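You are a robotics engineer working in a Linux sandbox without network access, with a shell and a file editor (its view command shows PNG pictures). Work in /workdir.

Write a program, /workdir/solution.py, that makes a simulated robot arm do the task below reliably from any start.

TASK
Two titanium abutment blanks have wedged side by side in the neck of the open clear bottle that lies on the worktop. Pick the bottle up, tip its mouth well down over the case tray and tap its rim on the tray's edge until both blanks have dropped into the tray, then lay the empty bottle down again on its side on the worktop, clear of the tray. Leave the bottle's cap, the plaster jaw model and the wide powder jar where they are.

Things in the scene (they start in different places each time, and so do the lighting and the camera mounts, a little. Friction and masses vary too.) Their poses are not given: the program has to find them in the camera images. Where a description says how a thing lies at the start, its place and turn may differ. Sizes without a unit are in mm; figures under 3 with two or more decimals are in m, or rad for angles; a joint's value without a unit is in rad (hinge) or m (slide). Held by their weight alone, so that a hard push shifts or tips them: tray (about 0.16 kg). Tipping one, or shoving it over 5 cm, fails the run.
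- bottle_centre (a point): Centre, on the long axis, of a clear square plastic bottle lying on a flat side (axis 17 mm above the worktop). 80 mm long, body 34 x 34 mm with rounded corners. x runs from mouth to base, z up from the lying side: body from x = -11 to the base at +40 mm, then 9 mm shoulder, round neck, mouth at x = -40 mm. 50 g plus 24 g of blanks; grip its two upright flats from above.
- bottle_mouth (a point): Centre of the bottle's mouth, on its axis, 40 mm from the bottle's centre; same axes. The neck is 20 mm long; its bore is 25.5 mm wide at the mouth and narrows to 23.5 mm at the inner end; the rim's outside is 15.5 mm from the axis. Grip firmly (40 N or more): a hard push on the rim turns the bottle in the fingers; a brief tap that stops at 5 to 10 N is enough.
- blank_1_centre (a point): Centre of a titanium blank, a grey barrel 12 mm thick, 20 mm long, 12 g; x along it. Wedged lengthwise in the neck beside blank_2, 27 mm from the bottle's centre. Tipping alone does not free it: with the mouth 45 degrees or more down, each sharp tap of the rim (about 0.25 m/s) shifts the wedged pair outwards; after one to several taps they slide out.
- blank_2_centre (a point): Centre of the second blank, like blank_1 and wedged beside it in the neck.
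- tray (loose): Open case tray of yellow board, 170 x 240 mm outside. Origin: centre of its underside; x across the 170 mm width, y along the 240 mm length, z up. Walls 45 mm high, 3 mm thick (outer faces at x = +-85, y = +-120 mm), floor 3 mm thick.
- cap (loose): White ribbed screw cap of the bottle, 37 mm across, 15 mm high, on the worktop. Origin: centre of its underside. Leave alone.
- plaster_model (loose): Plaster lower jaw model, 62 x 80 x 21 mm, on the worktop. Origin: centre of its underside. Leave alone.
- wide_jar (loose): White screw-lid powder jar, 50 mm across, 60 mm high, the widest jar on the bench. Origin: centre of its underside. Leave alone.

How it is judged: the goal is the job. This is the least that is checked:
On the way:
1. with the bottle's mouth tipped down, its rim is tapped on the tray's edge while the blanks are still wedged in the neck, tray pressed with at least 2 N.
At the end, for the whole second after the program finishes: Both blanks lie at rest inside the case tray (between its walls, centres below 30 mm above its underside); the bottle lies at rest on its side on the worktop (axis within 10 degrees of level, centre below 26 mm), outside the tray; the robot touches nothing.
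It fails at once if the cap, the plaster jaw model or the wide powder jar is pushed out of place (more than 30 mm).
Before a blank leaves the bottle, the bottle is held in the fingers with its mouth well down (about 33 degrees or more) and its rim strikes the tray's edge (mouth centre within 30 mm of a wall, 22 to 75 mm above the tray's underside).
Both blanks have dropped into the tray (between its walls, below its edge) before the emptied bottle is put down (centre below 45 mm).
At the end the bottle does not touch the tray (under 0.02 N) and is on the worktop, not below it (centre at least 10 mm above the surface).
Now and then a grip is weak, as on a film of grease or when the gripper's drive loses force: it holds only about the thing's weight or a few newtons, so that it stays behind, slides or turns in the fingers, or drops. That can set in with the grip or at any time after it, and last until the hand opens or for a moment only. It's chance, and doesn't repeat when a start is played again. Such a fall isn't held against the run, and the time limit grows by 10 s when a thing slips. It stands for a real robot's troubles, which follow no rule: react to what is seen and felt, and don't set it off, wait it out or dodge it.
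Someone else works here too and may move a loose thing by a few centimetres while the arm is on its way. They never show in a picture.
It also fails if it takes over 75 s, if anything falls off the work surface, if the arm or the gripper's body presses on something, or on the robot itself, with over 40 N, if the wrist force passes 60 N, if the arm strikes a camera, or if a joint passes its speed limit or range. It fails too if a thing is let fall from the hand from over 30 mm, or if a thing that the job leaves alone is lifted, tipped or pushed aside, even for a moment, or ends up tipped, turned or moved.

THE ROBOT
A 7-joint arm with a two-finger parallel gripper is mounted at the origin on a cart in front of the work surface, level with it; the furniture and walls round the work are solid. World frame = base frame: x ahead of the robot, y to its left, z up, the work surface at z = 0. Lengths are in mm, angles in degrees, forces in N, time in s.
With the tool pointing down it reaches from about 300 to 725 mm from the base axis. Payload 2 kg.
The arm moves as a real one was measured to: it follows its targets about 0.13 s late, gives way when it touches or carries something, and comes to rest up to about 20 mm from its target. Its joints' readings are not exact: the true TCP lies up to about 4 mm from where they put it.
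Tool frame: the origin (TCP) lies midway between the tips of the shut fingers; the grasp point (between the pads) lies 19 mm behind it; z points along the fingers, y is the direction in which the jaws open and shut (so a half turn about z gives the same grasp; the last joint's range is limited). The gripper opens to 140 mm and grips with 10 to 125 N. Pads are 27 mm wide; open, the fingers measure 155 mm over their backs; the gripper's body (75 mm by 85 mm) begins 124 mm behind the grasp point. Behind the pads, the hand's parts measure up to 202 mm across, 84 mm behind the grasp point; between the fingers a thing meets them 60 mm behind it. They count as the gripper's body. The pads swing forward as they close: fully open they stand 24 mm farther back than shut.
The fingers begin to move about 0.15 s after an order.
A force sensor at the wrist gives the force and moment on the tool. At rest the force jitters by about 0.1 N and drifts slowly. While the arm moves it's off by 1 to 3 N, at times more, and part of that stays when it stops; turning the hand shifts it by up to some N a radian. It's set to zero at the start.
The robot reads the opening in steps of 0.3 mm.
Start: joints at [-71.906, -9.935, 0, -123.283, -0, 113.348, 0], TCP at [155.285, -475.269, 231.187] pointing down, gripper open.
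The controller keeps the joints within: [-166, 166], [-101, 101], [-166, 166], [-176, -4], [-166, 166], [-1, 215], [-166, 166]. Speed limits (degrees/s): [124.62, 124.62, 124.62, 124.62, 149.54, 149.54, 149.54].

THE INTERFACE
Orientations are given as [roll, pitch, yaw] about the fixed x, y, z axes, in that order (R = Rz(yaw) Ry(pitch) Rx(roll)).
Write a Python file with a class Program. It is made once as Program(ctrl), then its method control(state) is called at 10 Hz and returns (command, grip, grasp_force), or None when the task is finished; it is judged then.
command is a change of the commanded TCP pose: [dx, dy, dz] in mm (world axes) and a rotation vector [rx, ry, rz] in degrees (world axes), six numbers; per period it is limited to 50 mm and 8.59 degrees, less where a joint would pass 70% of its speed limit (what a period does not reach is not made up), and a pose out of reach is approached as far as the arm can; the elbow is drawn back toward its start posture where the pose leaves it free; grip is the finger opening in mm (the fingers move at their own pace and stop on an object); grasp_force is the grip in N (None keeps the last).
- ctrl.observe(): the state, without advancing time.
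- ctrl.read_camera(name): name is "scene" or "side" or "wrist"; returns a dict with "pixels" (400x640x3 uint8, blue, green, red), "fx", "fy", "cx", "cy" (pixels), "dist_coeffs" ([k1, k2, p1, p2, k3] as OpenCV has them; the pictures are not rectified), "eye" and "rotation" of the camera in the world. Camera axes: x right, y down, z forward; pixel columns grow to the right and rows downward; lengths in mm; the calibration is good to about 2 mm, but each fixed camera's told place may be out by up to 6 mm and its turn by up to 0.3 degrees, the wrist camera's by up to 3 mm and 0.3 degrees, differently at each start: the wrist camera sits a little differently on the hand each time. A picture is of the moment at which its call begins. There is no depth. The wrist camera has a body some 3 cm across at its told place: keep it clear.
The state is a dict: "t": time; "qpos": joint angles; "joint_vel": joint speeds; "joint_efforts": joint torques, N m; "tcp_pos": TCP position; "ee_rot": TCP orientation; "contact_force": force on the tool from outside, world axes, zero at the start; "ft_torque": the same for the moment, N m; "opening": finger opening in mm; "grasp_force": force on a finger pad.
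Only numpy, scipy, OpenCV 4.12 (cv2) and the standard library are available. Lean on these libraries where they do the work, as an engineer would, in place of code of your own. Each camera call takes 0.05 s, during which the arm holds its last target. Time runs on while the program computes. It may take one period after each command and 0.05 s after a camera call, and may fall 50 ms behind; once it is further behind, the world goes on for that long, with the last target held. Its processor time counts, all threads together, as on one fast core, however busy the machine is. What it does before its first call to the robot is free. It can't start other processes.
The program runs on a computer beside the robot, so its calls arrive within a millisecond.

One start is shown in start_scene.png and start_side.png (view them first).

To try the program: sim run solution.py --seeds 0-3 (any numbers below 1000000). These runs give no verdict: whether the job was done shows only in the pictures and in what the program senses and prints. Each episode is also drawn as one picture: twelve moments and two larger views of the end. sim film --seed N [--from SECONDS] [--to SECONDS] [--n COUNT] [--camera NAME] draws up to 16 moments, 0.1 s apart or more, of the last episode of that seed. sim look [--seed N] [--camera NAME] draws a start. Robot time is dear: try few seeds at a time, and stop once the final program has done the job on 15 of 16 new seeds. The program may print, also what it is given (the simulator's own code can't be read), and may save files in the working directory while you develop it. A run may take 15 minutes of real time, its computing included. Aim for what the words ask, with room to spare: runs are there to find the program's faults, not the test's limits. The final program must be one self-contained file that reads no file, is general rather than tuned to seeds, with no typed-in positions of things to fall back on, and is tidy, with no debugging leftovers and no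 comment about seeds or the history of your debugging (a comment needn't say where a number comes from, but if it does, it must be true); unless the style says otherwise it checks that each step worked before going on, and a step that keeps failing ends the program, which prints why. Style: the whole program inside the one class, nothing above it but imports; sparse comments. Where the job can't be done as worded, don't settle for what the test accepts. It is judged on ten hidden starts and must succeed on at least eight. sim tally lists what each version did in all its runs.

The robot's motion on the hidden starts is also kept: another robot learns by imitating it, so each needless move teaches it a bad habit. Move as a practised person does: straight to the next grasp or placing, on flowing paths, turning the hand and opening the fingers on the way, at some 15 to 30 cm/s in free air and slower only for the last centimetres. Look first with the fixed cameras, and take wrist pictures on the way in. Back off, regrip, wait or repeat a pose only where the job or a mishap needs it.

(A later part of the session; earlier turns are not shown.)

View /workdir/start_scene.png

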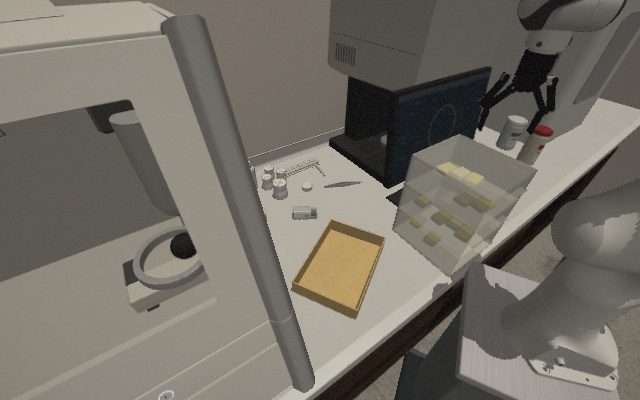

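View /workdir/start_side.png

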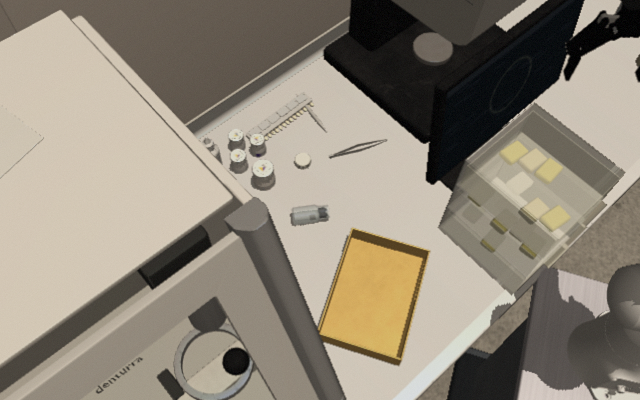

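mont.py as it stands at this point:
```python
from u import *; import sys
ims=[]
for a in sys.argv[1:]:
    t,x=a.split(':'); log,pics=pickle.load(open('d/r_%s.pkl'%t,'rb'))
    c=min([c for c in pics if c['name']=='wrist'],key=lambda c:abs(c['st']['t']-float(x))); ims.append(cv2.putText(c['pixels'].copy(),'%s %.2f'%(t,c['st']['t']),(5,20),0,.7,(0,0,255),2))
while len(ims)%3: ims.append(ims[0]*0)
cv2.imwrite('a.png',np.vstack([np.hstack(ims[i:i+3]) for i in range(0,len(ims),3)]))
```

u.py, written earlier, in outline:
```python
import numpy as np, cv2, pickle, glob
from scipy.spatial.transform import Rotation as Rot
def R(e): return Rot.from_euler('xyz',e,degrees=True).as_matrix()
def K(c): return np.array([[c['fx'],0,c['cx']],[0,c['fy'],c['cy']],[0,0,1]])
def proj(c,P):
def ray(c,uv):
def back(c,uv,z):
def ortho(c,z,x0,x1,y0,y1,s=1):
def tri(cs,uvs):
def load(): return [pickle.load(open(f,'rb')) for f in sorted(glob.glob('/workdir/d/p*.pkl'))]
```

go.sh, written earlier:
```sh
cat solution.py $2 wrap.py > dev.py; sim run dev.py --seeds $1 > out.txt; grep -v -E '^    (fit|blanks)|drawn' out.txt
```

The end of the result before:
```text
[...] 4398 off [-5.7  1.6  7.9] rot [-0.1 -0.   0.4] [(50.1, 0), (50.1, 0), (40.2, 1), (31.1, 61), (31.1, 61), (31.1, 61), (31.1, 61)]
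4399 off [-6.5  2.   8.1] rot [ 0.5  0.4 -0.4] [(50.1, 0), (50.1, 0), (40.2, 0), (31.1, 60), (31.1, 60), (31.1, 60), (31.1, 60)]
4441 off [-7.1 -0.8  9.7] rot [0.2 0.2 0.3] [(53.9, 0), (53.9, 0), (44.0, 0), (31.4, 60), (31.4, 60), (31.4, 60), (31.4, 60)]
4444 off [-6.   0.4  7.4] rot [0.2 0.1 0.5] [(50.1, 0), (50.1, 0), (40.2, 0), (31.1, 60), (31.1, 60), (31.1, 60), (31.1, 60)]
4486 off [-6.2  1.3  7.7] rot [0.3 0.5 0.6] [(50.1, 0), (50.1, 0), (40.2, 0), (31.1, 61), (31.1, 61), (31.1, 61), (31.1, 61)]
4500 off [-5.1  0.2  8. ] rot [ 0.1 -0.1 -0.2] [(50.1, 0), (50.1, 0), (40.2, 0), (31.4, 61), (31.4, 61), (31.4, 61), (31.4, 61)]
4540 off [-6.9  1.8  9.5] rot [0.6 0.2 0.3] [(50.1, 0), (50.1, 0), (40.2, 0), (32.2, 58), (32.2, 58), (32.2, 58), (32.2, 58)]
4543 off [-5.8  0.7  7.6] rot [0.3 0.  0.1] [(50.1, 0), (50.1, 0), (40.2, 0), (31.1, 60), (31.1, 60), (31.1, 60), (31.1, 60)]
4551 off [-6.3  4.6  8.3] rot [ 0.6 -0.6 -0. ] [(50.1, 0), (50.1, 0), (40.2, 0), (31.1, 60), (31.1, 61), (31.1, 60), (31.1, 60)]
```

```bash
cd /workdir; python3 mont.py 4551:3.3 4551:5.3 4551:20 4267:3.3 4267:20 4265:20; python3 -c "
from u import *
np.set_printoptions(precision=0,suppress=True)
for f in sorted(glob.glob('d/r_*.pkl')):
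    log,pics=pickle.load(open(f,'rb')); c=[c for c in pics if 'held' in c['mem']][0]; t=c['mem']['tray']; b=c['mem']['bottle']; print(f[4:8],t,b[:2,3],((b[:3,3]-t[:3])@R([0,0,t[3]]))[:2],round(np.degrees(np.arctan2(b[1,0],b[0,0]))))"
```

View /workdir/a.png

```text
4211 [447.   5.  -1.  -3.] [663. -68.] [220. -61.] -33
4215 [472.  58.  -2. -19.] [713. -37.] [258. -10.] 17
4233 [517.  29.  -1. -13.] [680. -84.] [184. -72.] 25
4243 [472.  14.  -1. -12.] [ 664. -108.] [214. -79.] 34
4265 [488.  60.  -1. -18.] [682. -52.] [219. -49.] 6
4267 [516. -47.  -6.   6.] [ 663. -210.] [ 130. -176.] -25
4281 [486.  44.  -4. -17.] [ 683. -156.] [ 248. -132.] -21
4292 [454.   1.  -5. -18.] [696. -71.] [252.   8.] 10
4315 [479.  23.   1.  -9.] [ 618. -108.] [ 159. -106.] 15
4361 [489. -13.  -4.  -3.] [ 692. -122.] [ 208. -100.] -21
4391 [433.  17.  -2.   2.] [701.  -3.] [267. -31.] 1
4398 [467.  -1.  -2.  -5.] [ 676. -153.] [ 222. -134.] 51
4399 [439.  47.  -1. -17.] [680. -44.] [257. -15.] -43
4441 [459.  23.  -3. -17.] [716. -55.] [269.   2.] -41
4444 [464.  37.  -1. -15.] [ 623. -195.] [ 213. -184.] -32
4486 [474.  10.  -0. -12.] [651. -30.] [182.  -1.] -54
4500 [437.  65.  -3. -12.] [ 642. -133.] [ 242. -152.] -48
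4540 [447.  -0.  -5. -19.] [ 641. -186.] [ 243. -115.] -25
4543 [436.   4.  -2.   2.] [ 686. -126.] [ 246. -138.] -32
4551 [546.  31.   0. -10.] [ 696. -147.] [ 178. -150.] 29
```

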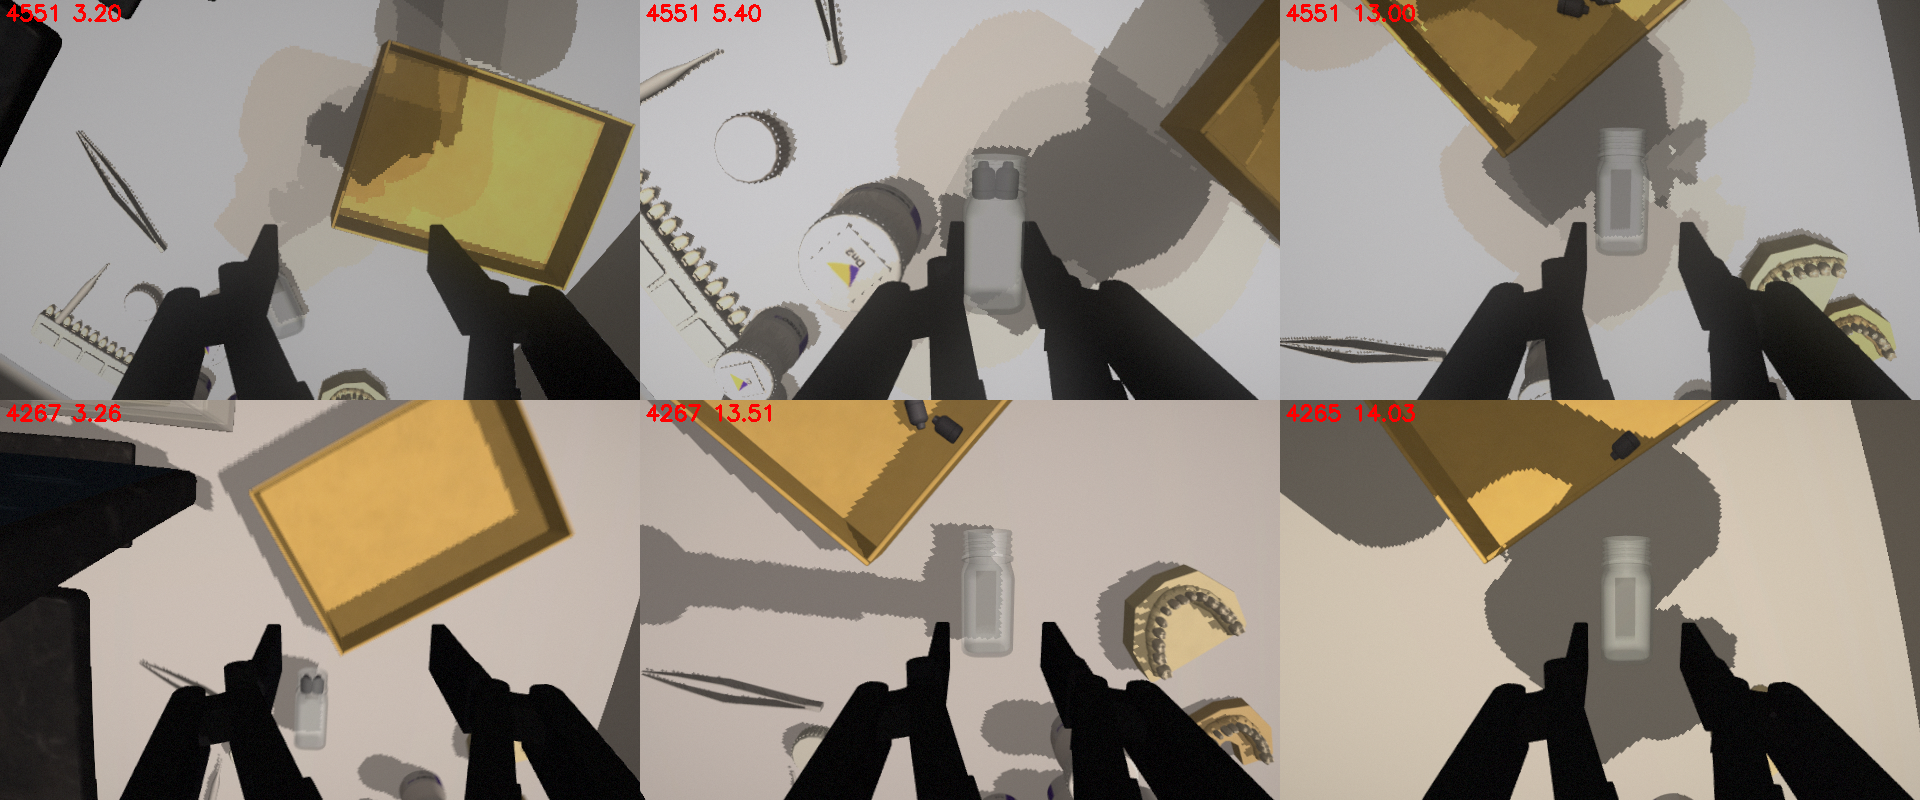

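```bash
cd /workdir && cat -n solution.py | sed -n 1,340p
```

```bash
cd /workdir && cat -n solution.py | sed -n 341,700p; cat go.sh wrap.py inj.py show.py mont.py; sim tally
```

```text
     1	import cv2
     2	import numpy as np
     3	from scipy import fft
     4	from scipy.optimize import least_squares
     5	from scipy.spatial.transform import Rotation
     6	
     7	
     8	class Program:
     9	    """Taps two wedged blanks out of a bottle into a tray.
    10	
    11	    Hand poses are [x, y, z, yaw, tilt]; a positive tilt turns the held bottle's mouth down.
    12	    The tray's pose is [x, y, z, yaw]; other frames are 4x4 matrices.
    13	    """
    14	
    15	    class Lost(Exception):
    16	        pass
    17	
    18	    class Failed(Exception):
    19	        pass
    20	
    21	    # Modified Denavit-Hartenberg a, d and twist of each joint, the last one up to the TCP.
    22	    LINKS = ((0, 333, 0), (0, 0, -90), (0, 316, 90), (82.5, 0, 90), (-82.5, 384, -90), (0, 0, 90), (88, 350.9, 90))
    23	    JOINT_STEP = 0.065 * np.repeat([124.62, 149.54], [4, 3])
    24	    # Over the clear drawer box, in front of the monitor, to the free part of the worktop.
    25	    ROUTE = np.array([[190, -385, 330, -60, 0], [310, -160, 330, -35, 0], [420, -35, 320, -20, 0]], float)
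    26	    WORKTOP = np.array([600.0, -50.0]), 216
    27	    ALL_YAWS = np.arange(0, 360, 10.0)
    28	    # Offset of a wedged blank from the bottle's axis; a fall can roll the pair onto its side.
    29	    SIDE_BY_SIDE, STACKED = (0, 6.0, 0), (0, 0, 6.0)
    30	    GRIP_FORCE = 60
    31	    GRIP_X = 5.0
    32	    TIP_HEIGHT = 7.0
    33	    TILT = 55.0
    34	    HOVER = 42.0
    35	    # One tap, per period: outward and downward offsets of the target. The arm lags and sags
    36	    # inwards, so this strikes straight down and rebounds over the inside of the tray.
    37	    STROKE = np.array([[4, 10, 10, 2, -16, -28, -20, -5], [34, 68, 76, 44, 18, 8, 8, 8]], float).T
    38	    # The target's lead over the tipped hand. Fixed, since joint friction makes a learnt one depend on the way in.
    39	    TAP_BIAS = np.array([0, 0, 14, 0, -1.8, 0])
    40	
    41	    def __init__(self, ctrl):
    42	        self.ctrl = ctrl
    43	        self.job = self.run()
    44	        self.grip = 140.0
    45	        self.holding = False
    46	        self.tray = self.bottle = self.origin = None
    47	        self.pair = self.SIDE_BY_SIDE
    48	        self.table = 0.0
    49	        self.bias = np.zeros(6)
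    50	        self.clock = self.looked = 0.0
    51	        self.weak_periods = 0
    52	        self.elbow_closing = False
    53	
    54	    def control(self, state):
    55	        self.state = state
    56	        self.weak_periods = self.weak_periods + 1 if state["grasp_force"] < self.GRIP_FORCE / 2 else 0
    57	        if abs(state["joint_vel"][3]) > 1.5:
    58	            self.elbow_closing = state["joint_vel"][3] < 0
    59	        return next(self.job, None)
    60	
    61	    # ---- the job
    62	
    63	    def run(self):
    64	        try:
    65	            self.sent = self.hand()
    66	            self.times, self.trail = [0.0], [np.r_[self.sent[:3, 3], self.heading(self.sent), 0]]
    67	            self.survey()
    68	            for pose in self.ROUTE:
    69	                yield from self.glide(pose)
    70	            for _ in range(5):
    71	                try:
    72	                    upright = yield from self.pick()
    73	                    if upright and self.pair:
    74	                        yield from self.tap_out()
    75	                    yield from self.lay_down()
    76	                    yield from self.find_again(fell=False)
    77	                except self.Lost:
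    78	                    print("The bottle is not in the fingers; looking for it.")
    79	                    yield from self.find_again(fell=True)
    80	                if not self.pair and self.tray_gap(self.footprint(self.bottle)).min() > 3:
    81	                    break
    82	            else:
    83	                raise self.Failed("the bottle is not empty and laid down after five grasps")
    84	            if self.count < 2:
    85	                raise self.Failed(f"the bottle is empty, but only {self.count} of the blanks can be seen in the tray")
    86	            print("Done: both blanks are in the tray and the empty bottle lies beside it.")
    87	        except self.Failed as why:
    88	            print("Stopped:", why)
    89	
    90	    def survey(self):
    91	        for name in ("side", "scene"):
    92	            if self.tray is None or self.bottle is None:
    93	                cam = self.picture(name)
    94	                if self.tray is None:
    95	                    self.tray = self.find_tray(cam)
    96	                if self.bottle is None:
    97	                    self.find_bottle(cam, *self.WORKTOP, self.ALL_YAWS)
    98	
    99	    def look(self):
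   100	        """A wrist picture on the way in, to follow the tray and the bottle."""
   101	        if self.state["t"] < self.looked + 0.3 or self.state["tcp_pos"][2] < 35:
   102	            return
   103	        self.looked = self.state["t"]
   104	        cam = self.picture("wrist")
   105	        if cam["eye"][2] > 400:
   106	            tray = self.find_tray(cam, self.tray, 0.3)
   107	            if tray is not None:
   108	                self.tray, self.table = tray, tray[2]
   109	        if self.bottle is not None and self.misses < 2:
   110	            yaws = self.heading(self.bottle) + np.arange(-30, 31, 7.5)
   111	            seen = self.find_bottle(cam, self.bottle[:2, 3], 100, yaws)
   112	        else:
   113	            seen = self.find_bottle(cam, *self.WORKTOP, self.ALL_YAWS)
   114	            if seen and self.tray is not None:
   115	                self.choose_grasp()
   116	        self.misses = 0 if seen else self.misses + 1
   117	        self.sighted |= seen
   118	
   119	    def choose_grasp(self):
   120	        """Turn of the hand from the bottle's axis: zero unless a wall or the wrist's range prevents it."""
   121	        for turn in (0, 180, 90, -90):
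   122	            pose = self.grasp_pose(turn, 0)
   123	            half = self.clear_width(turn) / 2
   124	            pads = np.array([[x, side * y, 0] for x in (-14, 0, 14) for y in (half, half + 4, half + 8) for side in (-1, 1)])
   125	            gaps = self.tray_gap(self.apply(self.place(pose), pads))
   126	            if abs(pose[3]) < 135 and (gaps.min() > 1 or gaps.max() < -4):
   127	                self.turn = turn
   128	                return
   129	        raise self.Failed("the fingers cannot get round the bottle where it lies")
   130	
   131	    @staticmethod
   132	    def clear_width(turn):
   133	        return 98.0 if turn % 180 else 50.0
   134	
   135	    def grasp_pose(self, turn, height):
   136	        x, y, _ = self.apply(self.bottle, np.array([[0 if turn % 180 else self.GRIP_X, 0, 0]]))[0]
   137	        yaw = (self.heading(self.bottle) + turn + 180) % 360 - 180
   138	        floor = self.table + (3 if self.tray_gap(self.bottle[None, :3, 3])[0] < 0 else 0)
   139	        return np.array([x, y, floor + self.TIP_HEIGHT + height, yaw, 0])
   140	
   141	    def pick(self):
   142	        """Grasp the bottle; True if it is held the right way round for tapping."""
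   143	        self.misses, self.sighted = 0, self.origin is not None
   144	        while self.bottle is None or self.tray is None:
   145	            self.look()
   146	            if (yield from self.step(np.r_[self.WORKTOP[0], 220, -15, 0], 250)) and self.misses > 5:
   147	                raise self.Failed("the bottle or the tray is nowhere to be seen")
   148	        self.choose_grasp()
   149	        if self.trail[-1][2] > 100:
   150	            self.grip = max(self.clear_width(self.turn), 80)
   151	            yield from self.glide(lambda: self.grasp_pose(self.turn, 85), 280, self.look)
   152	        base = self.state["contact_force"][2]
   153	        for _ in range(70):
   154	            self.look()
   155	            goal, now = self.grasp_pose(self.turn, 0), self.hand()
   156	            off = (goal[:3] - now[:3, 3]) @ now[:3, :3]
   157	            off_line = np.hypot(off[0] / 2, off[1]) + abs(goal[3] - self.heading(now)) / 2
   158	            lead_off = np.hypot(*(goal - self.trail[-1])[:2]) + abs(goal[3] - self.trail[-1][3])
   159	            if self.state["contact_force"][2] - base > 12:
   160	                raise self.Lost
   161	            if off[2] > -3 and off_line < 7:
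   162	                break
   163	            self.grip = self.clear_width(self.turn)
   164	            if not self.sighted or self.misses > 1:
   165	                goal, self.grip = self.grasp_pose(self.turn, 110), 120.0
   166	            elif lead_off > 10 or (off_line > 9 and off[2] > -55):
   167	                goal = self.grasp_pose(self.turn, 50)
   168	            yield from self.step(goal, 160 if self.trail[-1][2] > 40 else 90)
   169	        else:
   170	            raise self.Failed("the hand cannot be brought round the bottle")
   171	        if self.origin is None:
   172	            self.origin = self.bottle[:3, 3]
   173	        yield from self.close(goal)
   174	        if self.turn == 0 and self.pair:
   175	            self.measure_hold()
   176	        yield from self.glide(goal + [0, 0, 45 if self.tray_gap(goal[None, :3])[0] > 60 else 75, 0, 0], 200)
   177	        return self.turn == 0
   178	
   179	    def close(self, pose):
   180	        for _ in range(3):
   181	            self.grip = 0.0
   182	            for _ in range(8):
   183	                yield from self.step(pose, 90, learn=False)
   184	                if self.state["opening"] < 22:
   185	                    raise self.Lost
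   186	                if self.state["grasp_force"] > 0.7 * self.GRIP_FORCE:
   187	                    self.holding = True
   188	                    return
   189	            print("The grip is weak; taking hold again.")
   190	            yield from self.release(pose)
   191	        raise self.Failed("the fingers do not grip firmly")
   192	
   193	    def release(self, pose):
   194	        self.holding = False
   195	        self.grip = self.clear_width(self.turn)
   196	        for _ in range(3):
   197	            yield from self.step(pose, 200, learn=False)
   198	
   199	    def tap_pose(self, tilt=TILT, inside=0.0):
   200	        """Hand pose that has the rim's lowest point above the inner edge of the tray's far wall."""
   201	        spot = self.apply(self.frame(self.tray[:3], self.tray[3]), np.array([[82 - inside, -40, 45 + self.HOVER]]))[0]
   202	        # Leaning to the left keeps the wrist off its singular pose and between the box and the mill.
   203	        yaw = np.clip(self.tray[3] - 40, -52, -42)
   204	        rim = self.apply(self.held, np.array([[-40, 0, -15.5]]) + self.slide)[0]
   205	        return np.r_[spot - self.frame([0, 0, 0], yaw, -tilt)[:3, :3] @ rim, yaw, tilt]
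   206	
   207	    def tap_out(self):
   208	        """Tap until the blanks are gone from the neck, or the bottle has slipped and needs a new grasp."""
   209	        from_above = self.tray
   210	        for pose in (self.tap_pose(14, inside=15), self.tap_pose()):
   211	            yield from self.glide(pose, 220, self.grip_is_weak)
   212	            cam = self.picture("wrist")
   213	            if not self.hold_is_good(cam):
   214	                return
   215	        self.retrace_tray(cam, from_above)
   216	        hover, outward, harder = None, 0.0, 0.0
   217	        for _ in range(12):
   218	            aim = self.tap_pose()
   219	            if hover is None or np.linalg.norm(aim[:3] - hover[:3]) > 7:
   220	                hover = aim
   221	                yield from self.glide(hover, 150)
   222	                for _ in range(3):
   223	                    yield from self.step(hover, 150)
   224	                # Friction leaves the elbow short of its target, on the side it last came from.
   225	                lag = 0.7 if self.elbow_closing else 4.7
   226	            else:
   227	                lowest = yield from self.strike(aim + [lag + outward, 2.2, -harder, 0, 0])
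   228	                if lowest < aim[2] - self.HOVER - 7:
   229	                    outward = min(outward + 1.5, 4.5)
   230	                else:
   231	                    harder = min(harder + 2, 8)
   232	                lag, from_above = 4.7, None
   233	            cam = self.picture("wrist")
   234	            if not self.hold_is_good(cam):
   235	                return
   236	            self.retrace_tray(cam, from_above)
   237	        yield from self.lay_down()
   238	        raise self.Failed("the blanks stay wedged however the rim is tapped")
   239	
   240	    def strike(self, hover):
   241	        """One tap; gives the lowest height reached, which tells whether the rim passed inside the wall."""
   242	        heights = []
   243	        dbg = [self.elbow_closing]  # DBG
   244	        for out, down in self.STROKE:
   245	            yield self.send(hover + [out, 0, -down, 0, 0])
   246	            self.check_grip()
   247	            heights.append(self.state["tcp_pos"][2])
   248	            L = self.apply(np.linalg.inv(self.frame(self.tray[:3], self.tray[3])) @ self.hand() @ self.held, np.array([[-40, 0, -15.5]]) + self.slide)[0]; dbg.append('%.1f/%.1f/%.0f' % (L[0] - 82, L[2] - 45, self.state['contact_force'][2]))  # DBG
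   249	        print('TAP', round(self.state['t'], 2), dbg[0], *dbg[3:], self.tray.round(1))  # DBG
   250	        return min(heights)
   251	
   252	    def lay_down(self):
   253	        """Put the bottle on the free worktop between the tray and the place it came from."""
   254	        tray = self.frame(self.tray[:3], self.tray[3])
   255	        side = np.clip(((self.origin - tray[:3, 3]) @ tray[:3, :3])[1], -90, 0)
   256	        x, y, _ = self.apply(tray, np.array([[158, side, 0]]))[0]
   257	        yaw = self.trail[-1][3] if self.turn == 0 and self.trail[-1][4] > 0 else self.turned_yaw()
   258	        goal = np.array([x, y, self.table + self.TIP_HEIGHT - 1, yaw, 0])
   259	        yield from self.glide(goal + [0, 0, 60, 0, 0], 250)
   260	        base = self.state["contact_force"][2]
   261	        for _ in range(30):
   262	            yield from self.step(goal, 140 if self.trail[-1][2] > 30 else 70)
   263	            if self.state["tcp_pos"][2] < goal[2] + 2.5:
   264	                break
   265	            if self.state["contact_force"][2] - base > 8:
   266	                goal[2] = self.state["tcp_pos"][2]
   267	                break
   268	        yield from self.release(goal)
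   269	
   270	    def turned_yaw(self):
   271	        """Hand yaw that brings a bottle held crosswise or backwards nearer to mouth-first."""
   272	        return {0: -20, 180: 90, 90: 60, -90: -90}[self.turn]
   273	
   274	    def find_again(self, fell):
   275	        """Lift the open hand, count the blanks in the tray and find the bottle at rest."""
   276	        self.holding = False
   277	        self.grip = self.clear_width(self.turn)
   278	        pose = self.trail[-1].copy()
   279	        near = self.state["tcp_pos"][:2]
   280	        pose[2] = max(pose[2], 70)
   281	        yield from self.glide(pose, 200)
   282	        views = [(70, near, 80)] * (not fell) + [(150, near, 150)] * 5 + [(280, *self.WORKTOP)] * 2
   283	        last = None
   284	        for height, *area in views:
   285	            pose = np.r_[near, height, pose[3], 0]
   286	            if height > 100:
   287	                self.grip = 120.0
   288	            yield from self.glide(pose, 250)
   289	            yield from self.settle(pose, 12)
   290	            self.count = self.count_blanks()
   291	            pairs = [None] if self.count >= 2 else [self.SIDE_BY_SIDE, self.STACKED, None]
   292	            if self.find_bottle(self.picture("wrist"), *area, self.ALL_YAWS, pairs):
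   293	                if height < 100 or last and last[0] == self.pair and np.linalg.norm(last[1] - self.bottle[:3, 3]) < 3:
   294	                    return
   295	                last = self.pair, self.bottle[:3, 3]
   296	        raise self.Failed("the bottle cannot be found lying at rest")
   297	
   298	    # ---- motion
   299	
   300	    def step(self, goal, speed, learn=True):
   301	        """One period: a lead point runs towards the goal and the arm is sent its moving average."""
   302	        self.check_grip()
   303	        now = self.ctrl.observe()
   304	        dt = np.clip(now["t"] - self.clock, 0.1, 0.1 if self.holding else 0.15)
   305	        self.clock = now["t"]
   306	        gap = goal - self.trail[-1]
   307	        need = max(np.linalg.norm(gap[:3]) / speed, abs(gap[3]) / 70, abs(gap[4]) / 36, 1e-6)
   308	        self.times.append(self.times[-1] + dt)
   309	        self.trail.append(self.trail[-1] + gap * min(1, dt / need))
   310	        if self.holding and goal[4] == self.TILT:
   311	            self.bias += 0.25 * (self.TAP_BIAS - self.bias)
   312	        elif learn:
   313	            pace = np.linalg.norm(self.recent(0.3, 0.1) - self.recent(0.7, 0.5)) / 0.4
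   314	            error = self.difference(self.place(self.recent(0.65, 0.2)), self.hand(now))
   315	            limit = np.repeat([40, 8], 3)
   316	            self.bias = np.clip(self.bias + 0.3 * error / (1 + (pace / 100) ** 2), -limit, limit)
   317	        yield self.send(self.recent(0.3, 0))
   318	        return need <= dt
   319	
   320	    def glide(self, goal, speed=280, watch=None):
   321	        """Run to the goal (a pose, or a function that gives one) without stopping there; watch may cut it short."""
   322	        while True:
   323	            if watch and watch():
   324	                return
   325	            if (yield from self.step(goal() if callable(goal) else goal, speed)):
   326	                return
   327	
   328	    def settle(self, goal, tolerance):
   329	        for _ in range(20):
   330	            yield from self.step(goal, 120)
   331	            if np.linalg.norm(self.state["tcp_pos"] - goal[:3]) < tolerance:
   332	                return
   333	
   334	    def recent(self, start, stop):
   335	        """Mean of the lead point between start and stop seconds ago."""
   336	        times = self.times[-12:]
   337	        at = times[-1] - np.linspace(start, stop, 8)
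   338	        return np.array([np.interp(at, times, column).mean() for column in np.transpose(self.trail[-12:])])
   339	
   340	    def send(self, pose):
```

```text
   341	        target = self.moved(self.place(pose), self.bias)
   342	        command = self.difference(target, self.sent)
   343	        # The controller drops what exceeds its limits, so that part is kept for the next period.
   344	        turns = np.abs(self.joints_for(target) - self.joints_for(self.sent))
   345	        command /= max(1, np.linalg.norm(command[:3]) / 49, np.linalg.norm(command[3:]) / 8.4, *turns / self.JOINT_STEP)
   346	        self.sent = self.moved(self.sent, command)
   347	        return command, self.grip, self.GRIP_FORCE
   348	
   349	    def joints_for(self, target):
   350	        q = self.state["qpos"].copy()
   351	        for _ in range(3):
   352	            T, axes = np.eye(4), []
   353	            for angle, (a, d, twist) in zip(np.radians(q), self.LINKS):
   354	                c, s, ct, st = np.cos(angle), np.sin(angle), np.cos(np.radians(twist)), np.sin(np.radians(twist))
   355	                T = T @ [[c, -s, 0, a], [s * ct, c * ct, -st, -st * d], [s * st, c * st, ct, ct * d], [0, 0, 0, 1]]
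   356	                axes.append(T[:3, 2:].T)
   357	            z, origin = np.swapaxes(axes, 0, 1)
   358	            jacobian = np.hstack([np.radians(np.cross(z, T[:3, 3] - origin)), z]).T
   359	            q += np.linalg.lstsq(jacobian, self.difference(target, T * [1, -1, -1, 1]), rcond=None)[0]
   360	        return q
   361	
   362	    def grip_is_weak(self):
   363	        return self.weak_periods > 3
   364	
   365	    def check_grip(self):
   366	        if self.holding and self.state["opening"] < 22:
   367	            raise self.Lost
   368	
   369	    # ---- geometry
   370	
   371	    @staticmethod
   372	    def frame(pos, yaw=0.0, pitch=0.0):
   373	        T = np.eye(4)
   374	        T[:3, :3] = Rotation.from_euler("xyz", [0, pitch, yaw], degrees=True).as_matrix()
   375	        T[:3, 3] = pos
   376	        return T
   377	
   378	    def place(self, pose):
   379	        return self.frame(pose[:3], pose[3], -pose[4])
   380	
   381	    def hand(self, state=None):
   382	        """The measured TCP frame, turned so that z points back along the fingers."""
   383	        state = state or self.state
   384	        T = self.frame(state["tcp_pos"])
   385	        T[:3, :3] = Rotation.from_euler("xyz", state["ee_rot"], degrees=True).as_matrix() * [1, -1, -1]
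   386	        return T
   387	
   388	    @staticmethod
   389	    def heading(T):
   390	        return np.degrees(np.arctan2(-T[0, 1], T[1, 1]))
   391	
   392	    @staticmethod
   393	    def difference(A, B):
   394	        return np.r_[A[:3, 3] - B[:3, 3], Rotation.from_matrix(A[:3, :3] @ B[:3, :3].T).as_rotvec(degrees=True)]
   395	
   396	    @staticmethod
   397	    def moved(T, change):
   398	        T = T.copy()
   399	        T[:3, 3] += change[:3]
   400	        T[:3, :3] = Rotation.from_rotvec(change[3:], degrees=True).as_matrix() @ T[:3, :3]
   401	        return T
   402	
   403	    @staticmethod
   404	    def apply(T, pts):
   405	        return pts @ np.swapaxes(T[..., :3, :3], -1, -2) + T[..., None, :3, 3]
   406	
   407	    def footprint(self, bottle):
   408	        return self.apply(bottle, np.array([[x, y, 0] for x in (-40, -20, 0, 20, 40) for y in (-16, 16)]))
   409	
   410	    def tray_gap(self, pts):
   411	        """Level distance of points from the tray's outer faces, negative inside."""
   412	        local = self.apply(np.linalg.inv(self.frame(self.tray[:3], self.tray[3])), pts)
   413	        return (np.abs(local[:, :2]) - [85, 120]).max(1)
   414	
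   415	    # ---- pictures
   416	
   417	    def picture(self, name):
   418	        hand = self.hand(self.ctrl.observe())
   419	        return self.prepare(dict(self.ctrl.read_camera(name), hand=hand))
   420	
   421	    @staticmethod
   422	    def prepare(cam):
   423	        cam["R"] = Rotation.from_euler("xyz", cam["rotation"], degrees=True).as_matrix()
   424	        cam["grey"] = np.float32(cv2.cvtColor(cam["pixels"], cv2.COLOR_BGR2GRAY))
   425	        hue, cam["sat"], value = cv2.split(cv2.cvtColor(cv2.GaussianBlur(cam["pixels"], (3, 3), 0.7), cv2.COLOR_BGR2HSV))
   426	        cam["tint"] = np.percentile(cam["sat"][::8, ::8][value[::8, ::8] > 70], 35)
   427	        cam["yellow"] = np.uint8((hue > 12) & (hue < 40) & (cam["sat"] > 65 + 0.7 * cam["tint"]) & (value > 50))
   428	        cam["black"] = cv2.morphologyEx(np.uint8(value < 42), cv2.MORPH_OPEN, np.ones((7, 7)))
   429	        return cam
   430	
   431	    @staticmethod
   432	    def project(cam, pts):
   433	        q = (pts - cam["eye"]) @ cam["R"]
   434	        xy = q[..., :2] / np.maximum(q[..., 2:], 1.0)
   435	        r2 = np.minimum(xy[..., :1] ** 2 + xy[..., 1:] ** 2, 2.0)
   436	        return xy * (1 + cam["dist_coeffs"][0] * r2) * [cam["fx"], cam["fy"]] + [cam["cx"], cam["cy"]]
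   437	
   438	    @staticmethod
   439	    def undistort(cam, uv):
   440	        K = np.array([[cam["fx"], 0, cam["cx"]], [0, cam["fy"], cam["cy"]], [0, 0, 1]])
   441	        return cv2.undistortPoints(np.float64(uv).reshape(-1, 1, 2), K, cam["dist_coeffs"])[:, 0]
   442	
   443	    @staticmethod
   444	    def sample(image, uv):
   445	        return cv2.remap(image, np.float32(uv), None, cv2.INTER_LINEAR)
   446	
   447	    def top_view(self, cam, centre, size, step, z):
   448	        """World points of a square grid at height z, and their pixels."""
   449	        grid = (np.arange(size) - size // 2) * step
   450	        pts = np.dstack([*np.meshgrid(grid + centre[0], grid + centre[1]), np.full((size, size), z)])
   451	        return pts, np.float32(self.project(cam, pts))
   452	
   453	    def snap(self, image, uv, normals):
   454	        """Move pixels along their normals to the steepest nearby rise of the image."""
   455	        along = np.arange(-3, 3.1, 0.5)
   456	        rise = np.diff(self.sample(image, uv[:, None] + along[:, None] * normals[:, None]), axis=1)
   457	        weight = np.maximum(rise - 0.5 * rise.max(1, keepdims=True), 1e-6)
   458	        return uv + normals * (weight @ (along[1:] - 0.25) / weight.sum(1))[:, None]
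   459	
   460	    # ---- seeing the tray
   461	
   462	    def find_tray(self, cam, guess=None, height_weight=30.0):
   463	        """Fit the tray's outline to the largest yellow region."""
   464	        contours = cv2.findContours(cam["yellow"], cv2.RETR_EXTERNAL, cv2.CHAIN_APPROX_NONE)[0]
   465	        if not contours:
   466	            return None
   467	        edge = max(contours, key=cv2.contourArea)[:, 0]
   468	        if guess is None:
   469	            rays = np.c_[self.undistort(cam, edge), np.ones(len(edge))] @ cam["R"].T
   470	            flat = cam["eye"] + rays * (30 - cam["eye"][2]) / rays[:, 2:]
   471	            centre, (a, b), angle = cv2.minAreaRect(np.float32(flat[:, :2]))
   472	            guess = np.array([*centre, 0, (angle + (180 if a > b else 90)) % 180 - 90])
   473	        inward = (np.roll(edge, -4, 0) - np.roll(edge, 4, 0))[:, ::-1] * [1, -1]
   474	        inward = inward / np.maximum(np.linalg.norm(inward, axis=1), 1)[:, None]
   475	        hidden = cv2.dilate(cam["black"], np.ones((9, 9)), borderValue=1)
   476	        keep = np.flatnonzero(hidden[edge[:, 1], edge[:, 0]] == 0)[::3]
   477	        if len(keep) < 50:
   478	            return None
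   479	        # This mix of blue and red is zero on the tray, lit or shaded, and negative on the worktop.
   480	        blue, _, red, _ = cv2.mean(cam["pixels"], cam["yellow"])
   481	        mix = cv2.transform(np.float32(cam["pixels"]), np.array([[-1, 0, blue / red]]))
   482	        seen = self.undistort(cam, self.snap(mix, edge[keep], inward[keep])) * cam["fx"]
   483	        box = np.array([[x, y, z] for x in (-85, 85) for y in (-120, 120) for z in (0, 45)], float)
   484	
   485	        def gaps(p):
   486	            q = (self.apply(self.frame(p[:3], p[3]), box) - cam["eye"]) @ cam["R"]
   487	            q = q[:, :2] / np.maximum(q[:, 2:], 1.0) * cam["fx"]
   488	            hull = q[cv2.convexHull(np.float32(q), returnPoints=False)[:, 0]]
   489	            side = np.roll(hull, -1, 0) - hull
   490	            out = side[:, ::-1] * [1, -1] / np.linalg.norm(side, axis=1)[:, None]
   491	            return (seen @ out.T - (hull * out).sum(1)).max(1)
   492	
   493	        p = np.array(guess, float)
   494	        for scale, weight in ((8.0, 30.0), (1.0, height_weight)):
   495	            def loss(z):
   496	                rho = np.array([np.log1p(z), 1 / (1 + z), -1 / (1 + z) ** 2])
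   497	                rho[:, -4:] = z[-4:], np.ones(4), np.zeros(4)
   498	                return rho
   499	            p = least_squares(lambda p: np.r_[gaps(p), (p - guess) * [0.02, 0.02, weight, 0.02]], p,
   500	                              loss=loss, f_scale=scale, max_nfev=15, xtol=1e-5).x
   501	        return p if np.mean(np.abs(gaps(p)) < 1.5) > 0.5 else None
   502	
   503	    def retrace_tray(self, cam, from_above=None):
   504	        """Follow the tray in the low view. That cannot tell its range, which an earlier view from above can."""
   505	        fit = self.find_tray(cam, np.r_[self.tray[:2], (self.tray if from_above is None else from_above)[2], self.tray[3]])
   506	        if fit is None:
   507	            return
   508	        if from_above is not None and np.linalg.norm(from_above[:3] - fit[:3]) < 10:
   509	            ray = self.apply(self.frame(fit[:3], fit[3]), np.array([[85, -80, 45]]))[0] - cam["eye"]
   510	            fit[:3] += ray * (ray @ (from_above[:3] - fit[:3])) / (ray @ ray)
   511	        self.tray = fit
   512	
   513	    def count_blanks(self):
   514	        """Number of blank-sized grey patches on the tray's floor."""
   515	        counts = [0]
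   516	        for name in ("side", "scene"):
   517	            cam = self.picture(name)
   518	            pts, uv = self.top_view(cam, self.tray, 220, 1.5, 9.0)
   519	            gaps = self.tray_gap(pts.reshape(-1, 3)).reshape(pts.shape[:2])
   520	            sat = self.sample(cam["sat"], uv)
   521	            _, _, stats, centres = cv2.connectedComponentsWithStats(np.uint8(sat < 0.7 * np.median(sat[gaps < -10])))
   522	            areas = [area * 1.5 ** 2 for area, (col, row) in zip(stats[:, cv2.CC_STAT_AREA], np.int32(centres))
   523	                     if gaps[row, col] < 0]
   524	            counts.append(sum(1 + int(area > 330) for area in areas if 50 < area < 700))
   525	            if counts[-1] >= 2:
   526	                break
   527	        return max(counts)
   528	
   529	    # ---- seeing the bottle
   530	
   531	    @staticmethod
   532	    def outline(T, eye, pair):
   533	        """The bottle's outline seen from eye: points and normals in its own frame, and which are the blanks'."""
   534	        eye = (eye - T[:3, 3]) @ T[:3, :3]
   535	        ex = np.array([1.0, 0, 0])
   536	        across = np.array([0, eye[2], -eye[1]]) / np.hypot(eye[1], eye[2])
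   537	        facing = np.cross(ex, across)
   538	
   539	        def part(xs, offsets, normal):
   540	            pts = np.reshape(xs, (-1, 1)) * ex + offsets
   541	            return np.hstack([pts, np.broadcast_to(normal, pts.shape)])
   542	
   543	        def arc(x, end, angles):
   544	            """Radial directions on the half of an end face that forms the outline."""
   545	            a = np.radians(angles)[:, None]
   546	            return np.sin(a) * across - np.sign((eye[0] - x) * end) * np.cos(a) * facing
   547	
   548	        base = arc(40, 1, np.arange(-48, 49, 8))
   549	        body = [part(39.5, 15 * base / (base ** 4).sum(1, keepdims=True) ** 0.25, ex),
   550	                part(-39.3, 14.5 * arc(-40, -1, np.arange(-60, 61, 10)), -ex)]
   551	        blank = [part(-17.4, 4.8 * arc(-17, 1, np.arange(-45, 46, 15)), ex),
   552	                 part(-36.8, 2.3 * arc(-37, -1, [-40, 0, 40]), -ex)]
   553	        for n in (across, -across):
   554	            body += [part(np.arange(-8, 38, 3), 10 * np.tanh(3 * n) + 7 * n, n), part(np.arange(-38, -20, 4), 15.5 * n, n)]
   555	            blank += [part(np.arange(-31, -18, 1.5), 6 * n, n),
   556	                      part([-33.3, -32.3], np.outer([4.2, 5.2], n), (n - ex) / 1.41)]
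   557	        body, blank = np.vstack(body), np.vstack(blank)
   558	        model = [body]
   559	        for offset in (np.array(pair), -np.array(pair)) if pair else ():
   560	            rel = blank[:, :3] + 2 * offset
   561	            along = rel[:, 0] - (eye[0] + 27) * (rel @ facing) / (eye @ facing)
   562	            covered = (np.abs(rel @ across) < (6.3 if pair[1] else 5)) & (along > -32) & (along < -17.8)
   563	            model.append(blank[~covered] + np.r_[offset, 0, 0, 0])
   564	        model = np.vstack(model)
   565	        return model[:, :3], model[:, 3:], np.arange(len(model)) >= len(body)
   566	
   567	    @staticmethod
   568	    def edges(grey, hidden, sigma, floors):
   569	        """Gradient directions with saturating size: signed for the blanks, sign-free for the clear body."""
   570	        smooth = cv2.GaussianBlur(grey, (0, 0), sigma)
   571	        gx, gy = (cv2.Sobel(smooth, cv2.CV_32F, *d, scale=0.125) * (hidden == 0) for d in ((1, 0), (0, 1)))
   572	        g, size = gx + 1j * gy, gx * gx + gy * gy
   573	        return g / np.sqrt(size + floors[0] ** 2), g * g / (size + floors[1] ** 2)
   574	
   575	    def candidates(self, cam, centre, size, yaws, pair, count):
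   576	        """Likely poses of the lying bottle, by correlating its outline with a top view."""
   577	        step, z = 2.0, self.table + 17
   578	        pts, uv = self.top_view(cam, centre, size, step, z)
   579	        hidden = cv2.dilate(cv2.remap(cam["black"], uv, None, cv2.INTER_NEAREST, borderValue=1), np.ones((5, 5)))
   580	        top = self.sample(cv2.GaussianBlur(cam["grey"], (0, 0), 0.6), uv)
   581	        signed, unsigned = fft.fft2(np.complex64(self.edges(top, hidden, 0.7, (6.0, 2.5))))
   582	        scores = []
   583	        for yaw in yaws:
   584	            T = self.frame([*centre, z], yaw)
   585	            p, n, blank = self.outline(T, cam["eye"], pair)
   586	            rays = self.apply(T, p) - cam["eye"]
   587	            cells = np.int32(np.round((rays * (z - cam["eye"][2]) / rays[:, 2:] + cam["eye"] - T[:3, 3]) / step))
   588	            n = n @ T[:3, :3].T @ [1, 1j, 0]
   589	            n /= np.abs(n)
   590	            kernels = np.zeros((2, size, size), np.complex64)
   591	            np.add.at(kernels, (np.int32(blank), cells[:, 1], cells[:, 0]),
   592	                      np.where(blank, n / max(blank.sum(), 1), n * n / (~blank).sum()))
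   593	            kernels = fft.fft2(kernels).conj()
   594	            scores.append(fft.ifft2(unsigned * kernels[0] + signed * kernels[1]).real)
   595	        scores = np.array(scores)
   596	        found = []
   597	        for _ in range(count):
   598	            k, row, col = np.unravel_index(np.argmax(scores), scores.shape)
   599	            found.append(self.frame(pts[row, col], yaws[k]))
   600	            alike = np.abs((yaws - yaws[k] + 180) % 360 - 180) < 25
   601	            scores[alike, max(row - 6, 0):row + 7, max(col - 6, 0):col + 7] = -1
   602	        return found
   603	
   604	    def refine(self, cam, T, pair, spread, body_weight=1):
   605	        """Climb to the best match, searching along and about the bottle's axes; gives the pose and both scores."""
   606	        if "edges" not in cam:
   607	            maps = self.edges(cam["grey"], cv2.dilate(cam["black"], np.ones((7, 7))), 1.0, (5.0, 1.5))
   608	            cam["edges"] = cv2.merge([part for m in maps for part in (m.real, m.imag)])
   609	        rng = np.random.default_rng(0)
   610	        p, n, blank = self.outline(T, cam["eye"], pair)
   611	        for shrink in (1, 0.6, 0.3, 0.15):
   612	            m = (self.project(cam, self.apply(T, p + n)) - self.project(cam, self.apply(T, p))) @ [1, -1j]
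   613	            m /= np.abs(m)
   614	            tries = rng.normal(size=(100, 6)) * spread * shrink
   615	            tries[0] = 0
   616	            D = np.tile(np.eye(4), (len(tries), 1, 1))
   617	            D[:, :3, :3] = Rotation.from_rotvec(tries[:, 3:], degrees=True).as_matrix()
   618	            D[:, :3, 3] = tries[:, :3]
   619	            seen = self.sample(cam["edges"], self.project(cam, self.apply(T @ D, p))).view(np.complex64)
   620	            blanks = (seen[..., 0] * m).real @ blank / max(blank.sum(), 1)
   621	            body = (seen[..., 1] * m * m).real @ ~blank / (~blank).sum()
   622	            best = np.argmax(body_weight * body + blanks)
   623	            T = T @ D[best]
   624	        return T, body[best], blanks[best]
   625	
   626	    def shade(self, cam, T, pair):
   627	        """Brightness of the darker blank's place relative to the bottle's shoulder."""
   628	        places = ((-25, -pair[1]), (-25, pair[1]), (-8, -9), (-8, 9))
   629	        pts = np.array([[[x + dx, y + dy, 0] for dx in (-3, 0, 3) for dy in (-2, 0, 2)] for x, y in places])
   630	        grey = np.median(self.sample(cam["grey"], self.project(cam, self.apply(T, pts))), axis=1)
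   631	        return grey[:2].min() / max(grey[2:].max(), 1)
   632	
   633	    def find_bottle(self, cam, centre, size, yaws, pairs=None):
   634	        """Update the bottle's pose from a picture, and its contents if several are offered."""
   635	        found = []
   636	        for pair in pairs or [self.pair]:
   637	            for T in self.candidates(cam, centre, size, yaws, pair, 2 if len(yaws) < 20 else 4):
   638	                T, body, blanks = self.refine(cam, T, pair, [2, 2, 0, 0, 0, 4])
   639	                inside = self.apply(T, np.array([[[x, y, 0] for x in range(-30, 36, 5) for y in (-8, 8)]]))
   640	                colour = np.percentile(self.sample(cam["sat"], self.project(cam, inside)), 75) - cam["tint"]
   641	                if pair:
   642	                    fits = body > 0.4 and blanks > 0.5 and body + blanks > 1.15 and self.shade(cam, T, pair) < 0.85
   643	                else:
   644	                    fits = body > 0.55
   645	                print('fit', round(self.state['t'], 2), pair, T[:3, 3].round(1), round(self.heading(T), 1), '%.2f %.2f %.2f %d' % (body, blanks, self.shade(cam, T, pair or (0, 6)), colour), fits and colour < 70)  # DBG
   646	                if fits and colour < 70:
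   647	                    found.append((body + blanks, T, pair))
   648	        if found:
   649	            _, self.bottle, self.pair = max(found, key=lambda fit: fit[0])
   650	        return bool(found)
   651	
   652	    def locate_blanks(self, cam):
   653	        """Offset of the blanks from their place in the held bottle, or None if they are not about there."""
   654	        T0 = cam["hand"] @ self.held
   655	        T, _, score = self.refine(cam, T0, self.pair, [4, 0.5, 2, 0, 0, 0], body_weight=0)
   656	        print('blanks', round(self.state['t'], 2), np.round([score, self.shade(cam, T, self.pair)], 2))  # DBG
   657	        if score < 0.5 or self.shade(cam, T, self.pair) > 0.85:
   658	            return None
   659	        p, n, blank = self.outline(T, cam["eye"], self.pair)
   660	        p, n = p[blank], n[blank]
   661	        uv = self.project(cam, self.apply(T, p))
   662	        normals = self.project(cam, self.apply(T, p + n)) - uv
   663	        normals /= np.linalg.norm(normals, axis=1)[:, None]
   664	        seen = self.snap(cam["grey"], uv, normals)
   665	        return least_squares(lambda d: ((self.project(cam, self.apply(T0, p + d)) - seen) * normals).sum(1),
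   666	                             (T[:3, 3] - T0[:3, 3]) @ T0[:3, :3], loss="soft_l1", f_scale=0.3, max_nfev=15).x
   667	
   668	    def measure_hold(self):
   669	        cam = self.picture("wrist")
   670	        start = self.frame([*self.bottle[:2, 3], self.grasp_pose(0, 17 - self.TIP_HEIGHT)[2]], self.heading(cam["hand"]))
   671	        self.held = np.linalg.inv(cam["hand"]) @ self.refine(cam, start, self.pair, [2, 3, 0, 0, 0, 0])[0]
   672	        self.blanks_at = self.locate_blanks(cam)
   673	        self.slide = np.zeros(3)
   674	        print('held', self.held[:3, 3].round(1), self.blanks_at)  # DBG
   675	
   676	    def hold_is_good(self, cam):
   677	        """True while the grip is firm and the blanks are where they were in the hand."""
   678	        at = self.locate_blanks(cam)
   679	        if at is None or self.blanks_at is None or self.grip_is_weak():
   680	            return False
   681	        moved = at - self.blanks_at
   682	        print('moved', moved.round(1))  # DBG
   683	        self.slide = np.array([max(moved[0], 0), 0, moved[2]])
   684	        return -7 < moved[0] < 5 and abs(moved[2]) < 6
cat solution.py $2 wrap.py > dev.py; sim run dev.py --seeds $1 > out.txt; grep -v -E '^    (fit|blanks)|drawn' out.txt


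import pickle, os, time, traceback
Base = Program
class Program(Base):
    def __init__(s, ctrl):
        s._log=[]; s._pics=[]; Base.__init__(s, ctrl)
    def picture(s, name):
        st=s.ctrl.observe(); cam=Base.picture(s, name)
        c={k:cam[k] for k in ('pixels','fx','fy','cx','cy','dist_coeffs','eye','rotation','hand')}
        c.update(name=name, st=st, mem={k:np.copy(getattr(s,k)) for k in ('held','tray','bottle','table') if getattr(s,k,None) is not None}); s._pics.append(c)
        return cam
    def control(s, st):
        try: r=Base.control(s, st)
        except Exception: print(traceback.format_exc()); r=None
        s._log.append((st, s.ctrl.observe()['t'], s.sent.copy(), s.bias.copy(), s.grip))
        if r is None:
            w=[(round(l[0]['t'],1),round(l[0]['grasp_force']),round(l[0]['opening'],1)) for a,l in zip(s._log,s._log[1:]) if l[4]==0 and a[4]==0 and l[0]['opening']<36 and l[0]['grasp_force']<50]
            if w: print('WEAK',w)
            tag='%04d'%(abs(s._pics[0]['eye'][0]*10))
            pickle.dump((s._log,s._pics),open('/workdir/d/r_%s.pkl'%tag,'wb')); print('tag',tag)
        return r

P0=Program
class Program(P0):
    _done=0; _k=None
    def picture(s,n):
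        c=P0.picture(s,n)
        if s._k is None: s._k=MODES[int(c['eye'][0]*10)]; print('MODE',s._k)
        return c
    def control(s,st):
        r=P0.control(s,st)
        if r is None: return r
        tilt=abs(st['ee_rot'][1]); m=s._k
        if not s._done and s.holding and {'lift':st['tcp_pos'][2]>20,'early':tilt>6,'tilt':tilt>30,'hover':tilt>53,'strike':tilt>50 and st['tcp_pos'][2]<100,'back':s.trail[-1][4]<50 and tilt>52}[m]: s._done=1; print('INJECT',st['t'])
        if 0<s._done<4: s._done+=1; r=(r[0],38.,r[2])
        return r
MODES={4215:'lift',4391:'early',4500:'early',4243:'lift'}
from u import *; import sys
np.set_printoptions(precision=1,suppress=True,linewidth=220)
log,pics=pickle.load(open('d/r_%s.pkl'%sys.argv[1],'rb'))
t0,t1=float(sys.argv[2]),float(sys.argv[3])
for st,t,S,b,g in log:
    if t0<=st['t']<=t1: print('%.2f %.2f'%(st['t'],t),'cmd',S[:3,3],'pos',st['tcp_pos'],st['ee_rot'],'bias',b,'F',st['contact_force'],'%.1f %.0f'%(st['opening'],st['grasp_force']), st['qpos'].round() if len(sys.argv)>4 else '')
P=[c for c in pics if t0<=c['st']['t']<=t1][:12]
ims=[cv2.putText(c['pixels'].copy(),'%.2f'%c['st']['t'],(5,20),0,.7,(0,0,255),2) for c in P]
while len(ims)%3: ims.append(ims[0]*0)
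if ims: cv2.imwrite('a.png',np.vstack([np.hstack(ims[i:i+3]) for i in range(0,len(ims),3)]))
from u import *; import sys
ims=[]
for a in sys.argv[1:]:
    t,x=a.split(':'); log,pics=pickle.load(open('d/r_%s.pkl'%t,'rb'))
    c=min([c for c in pics if c['name']=='wrist'],key=lambda c:abs(c['st']['t']-float(x))); ims.append(cv2.putText(c['pixels'].copy(),'%s %.2f'%(t,c['st']['t']),(5,20),0,.7,(0,0,255),2))
while len(ims)%3: ims.append(ims[0]*0)
cv2.imwrite('a.png',np.vstack([np.hstack(ims[i:i+3]) for i in range(0,len(ims),3)]))
versions 1-1: 8 runs
version 2, probe2.py: 6 runs, on seeds 0-5; peak wrist force 2 N, highest fall 0 mm, largest shift of a thing to be left alone 0 mm
version 3, dev.py: 1 runs, on seeds 1; peak wrist force 6 N, highest fall 2 mm, largest shift of a thing to be left alone 0 mm
version 4, dev.py: 1 runs, on seeds 1; peak wrist force 6 N, highest fall 2 mm, largest shift of a thing to be left alone 0 mm
version 5, dev.py: 1 runs, on seeds 1; peak wrist force 6 N, highest fall 4 mm, largest shift of a thing to be left alone 0 mm
version 6, dev.py: 1 runs, on seeds 1; peak wrist force 8 N, highest fall 27 mm, largest shift of a thing to be left alone 0 mm
version 7, dev.py: 4 runs, on seeds 0-3; peak wrist force 12 N, highest fall 30 mm, largest shift of a thing to be left alone 0 mm
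version 8, dev.py: 1 runs, on seeds 1; peak wrist force 6 N, highest fall 4 mm, largest shift of a thing to be left alone 0 mm
version 9, dev.py: 1 runs, on seeds 1; peak wrist force 6 N, highest fall 4 mm, largest shift of a thing to be left alone 0 mm
version 10, dev.py: 6 runs, on seeds 2-7; peak wrist force 13 N, highest fall 30 mm, largest shift of a thing to be left alone 0 mm
version 11, dev.py: 5 runs, on seeds 0-4; peak wrist force 11 N, highest fall 62 mm, largest shift of a thing to be left alone 0 mm
version 12, dev.py: 4 runs, on seeds 0-1,5-6; peak wrist force 6 N, highest fall 62 mm, largest shift of a thing to be left alone 0 mm
version 13, dev.py: 13 runs, on seeds 10-21; peak wrist force 14 N, highest fall 62 mm, largest shift of a thing to be left alone 0 mm
The program as it stands hasn't run.
```

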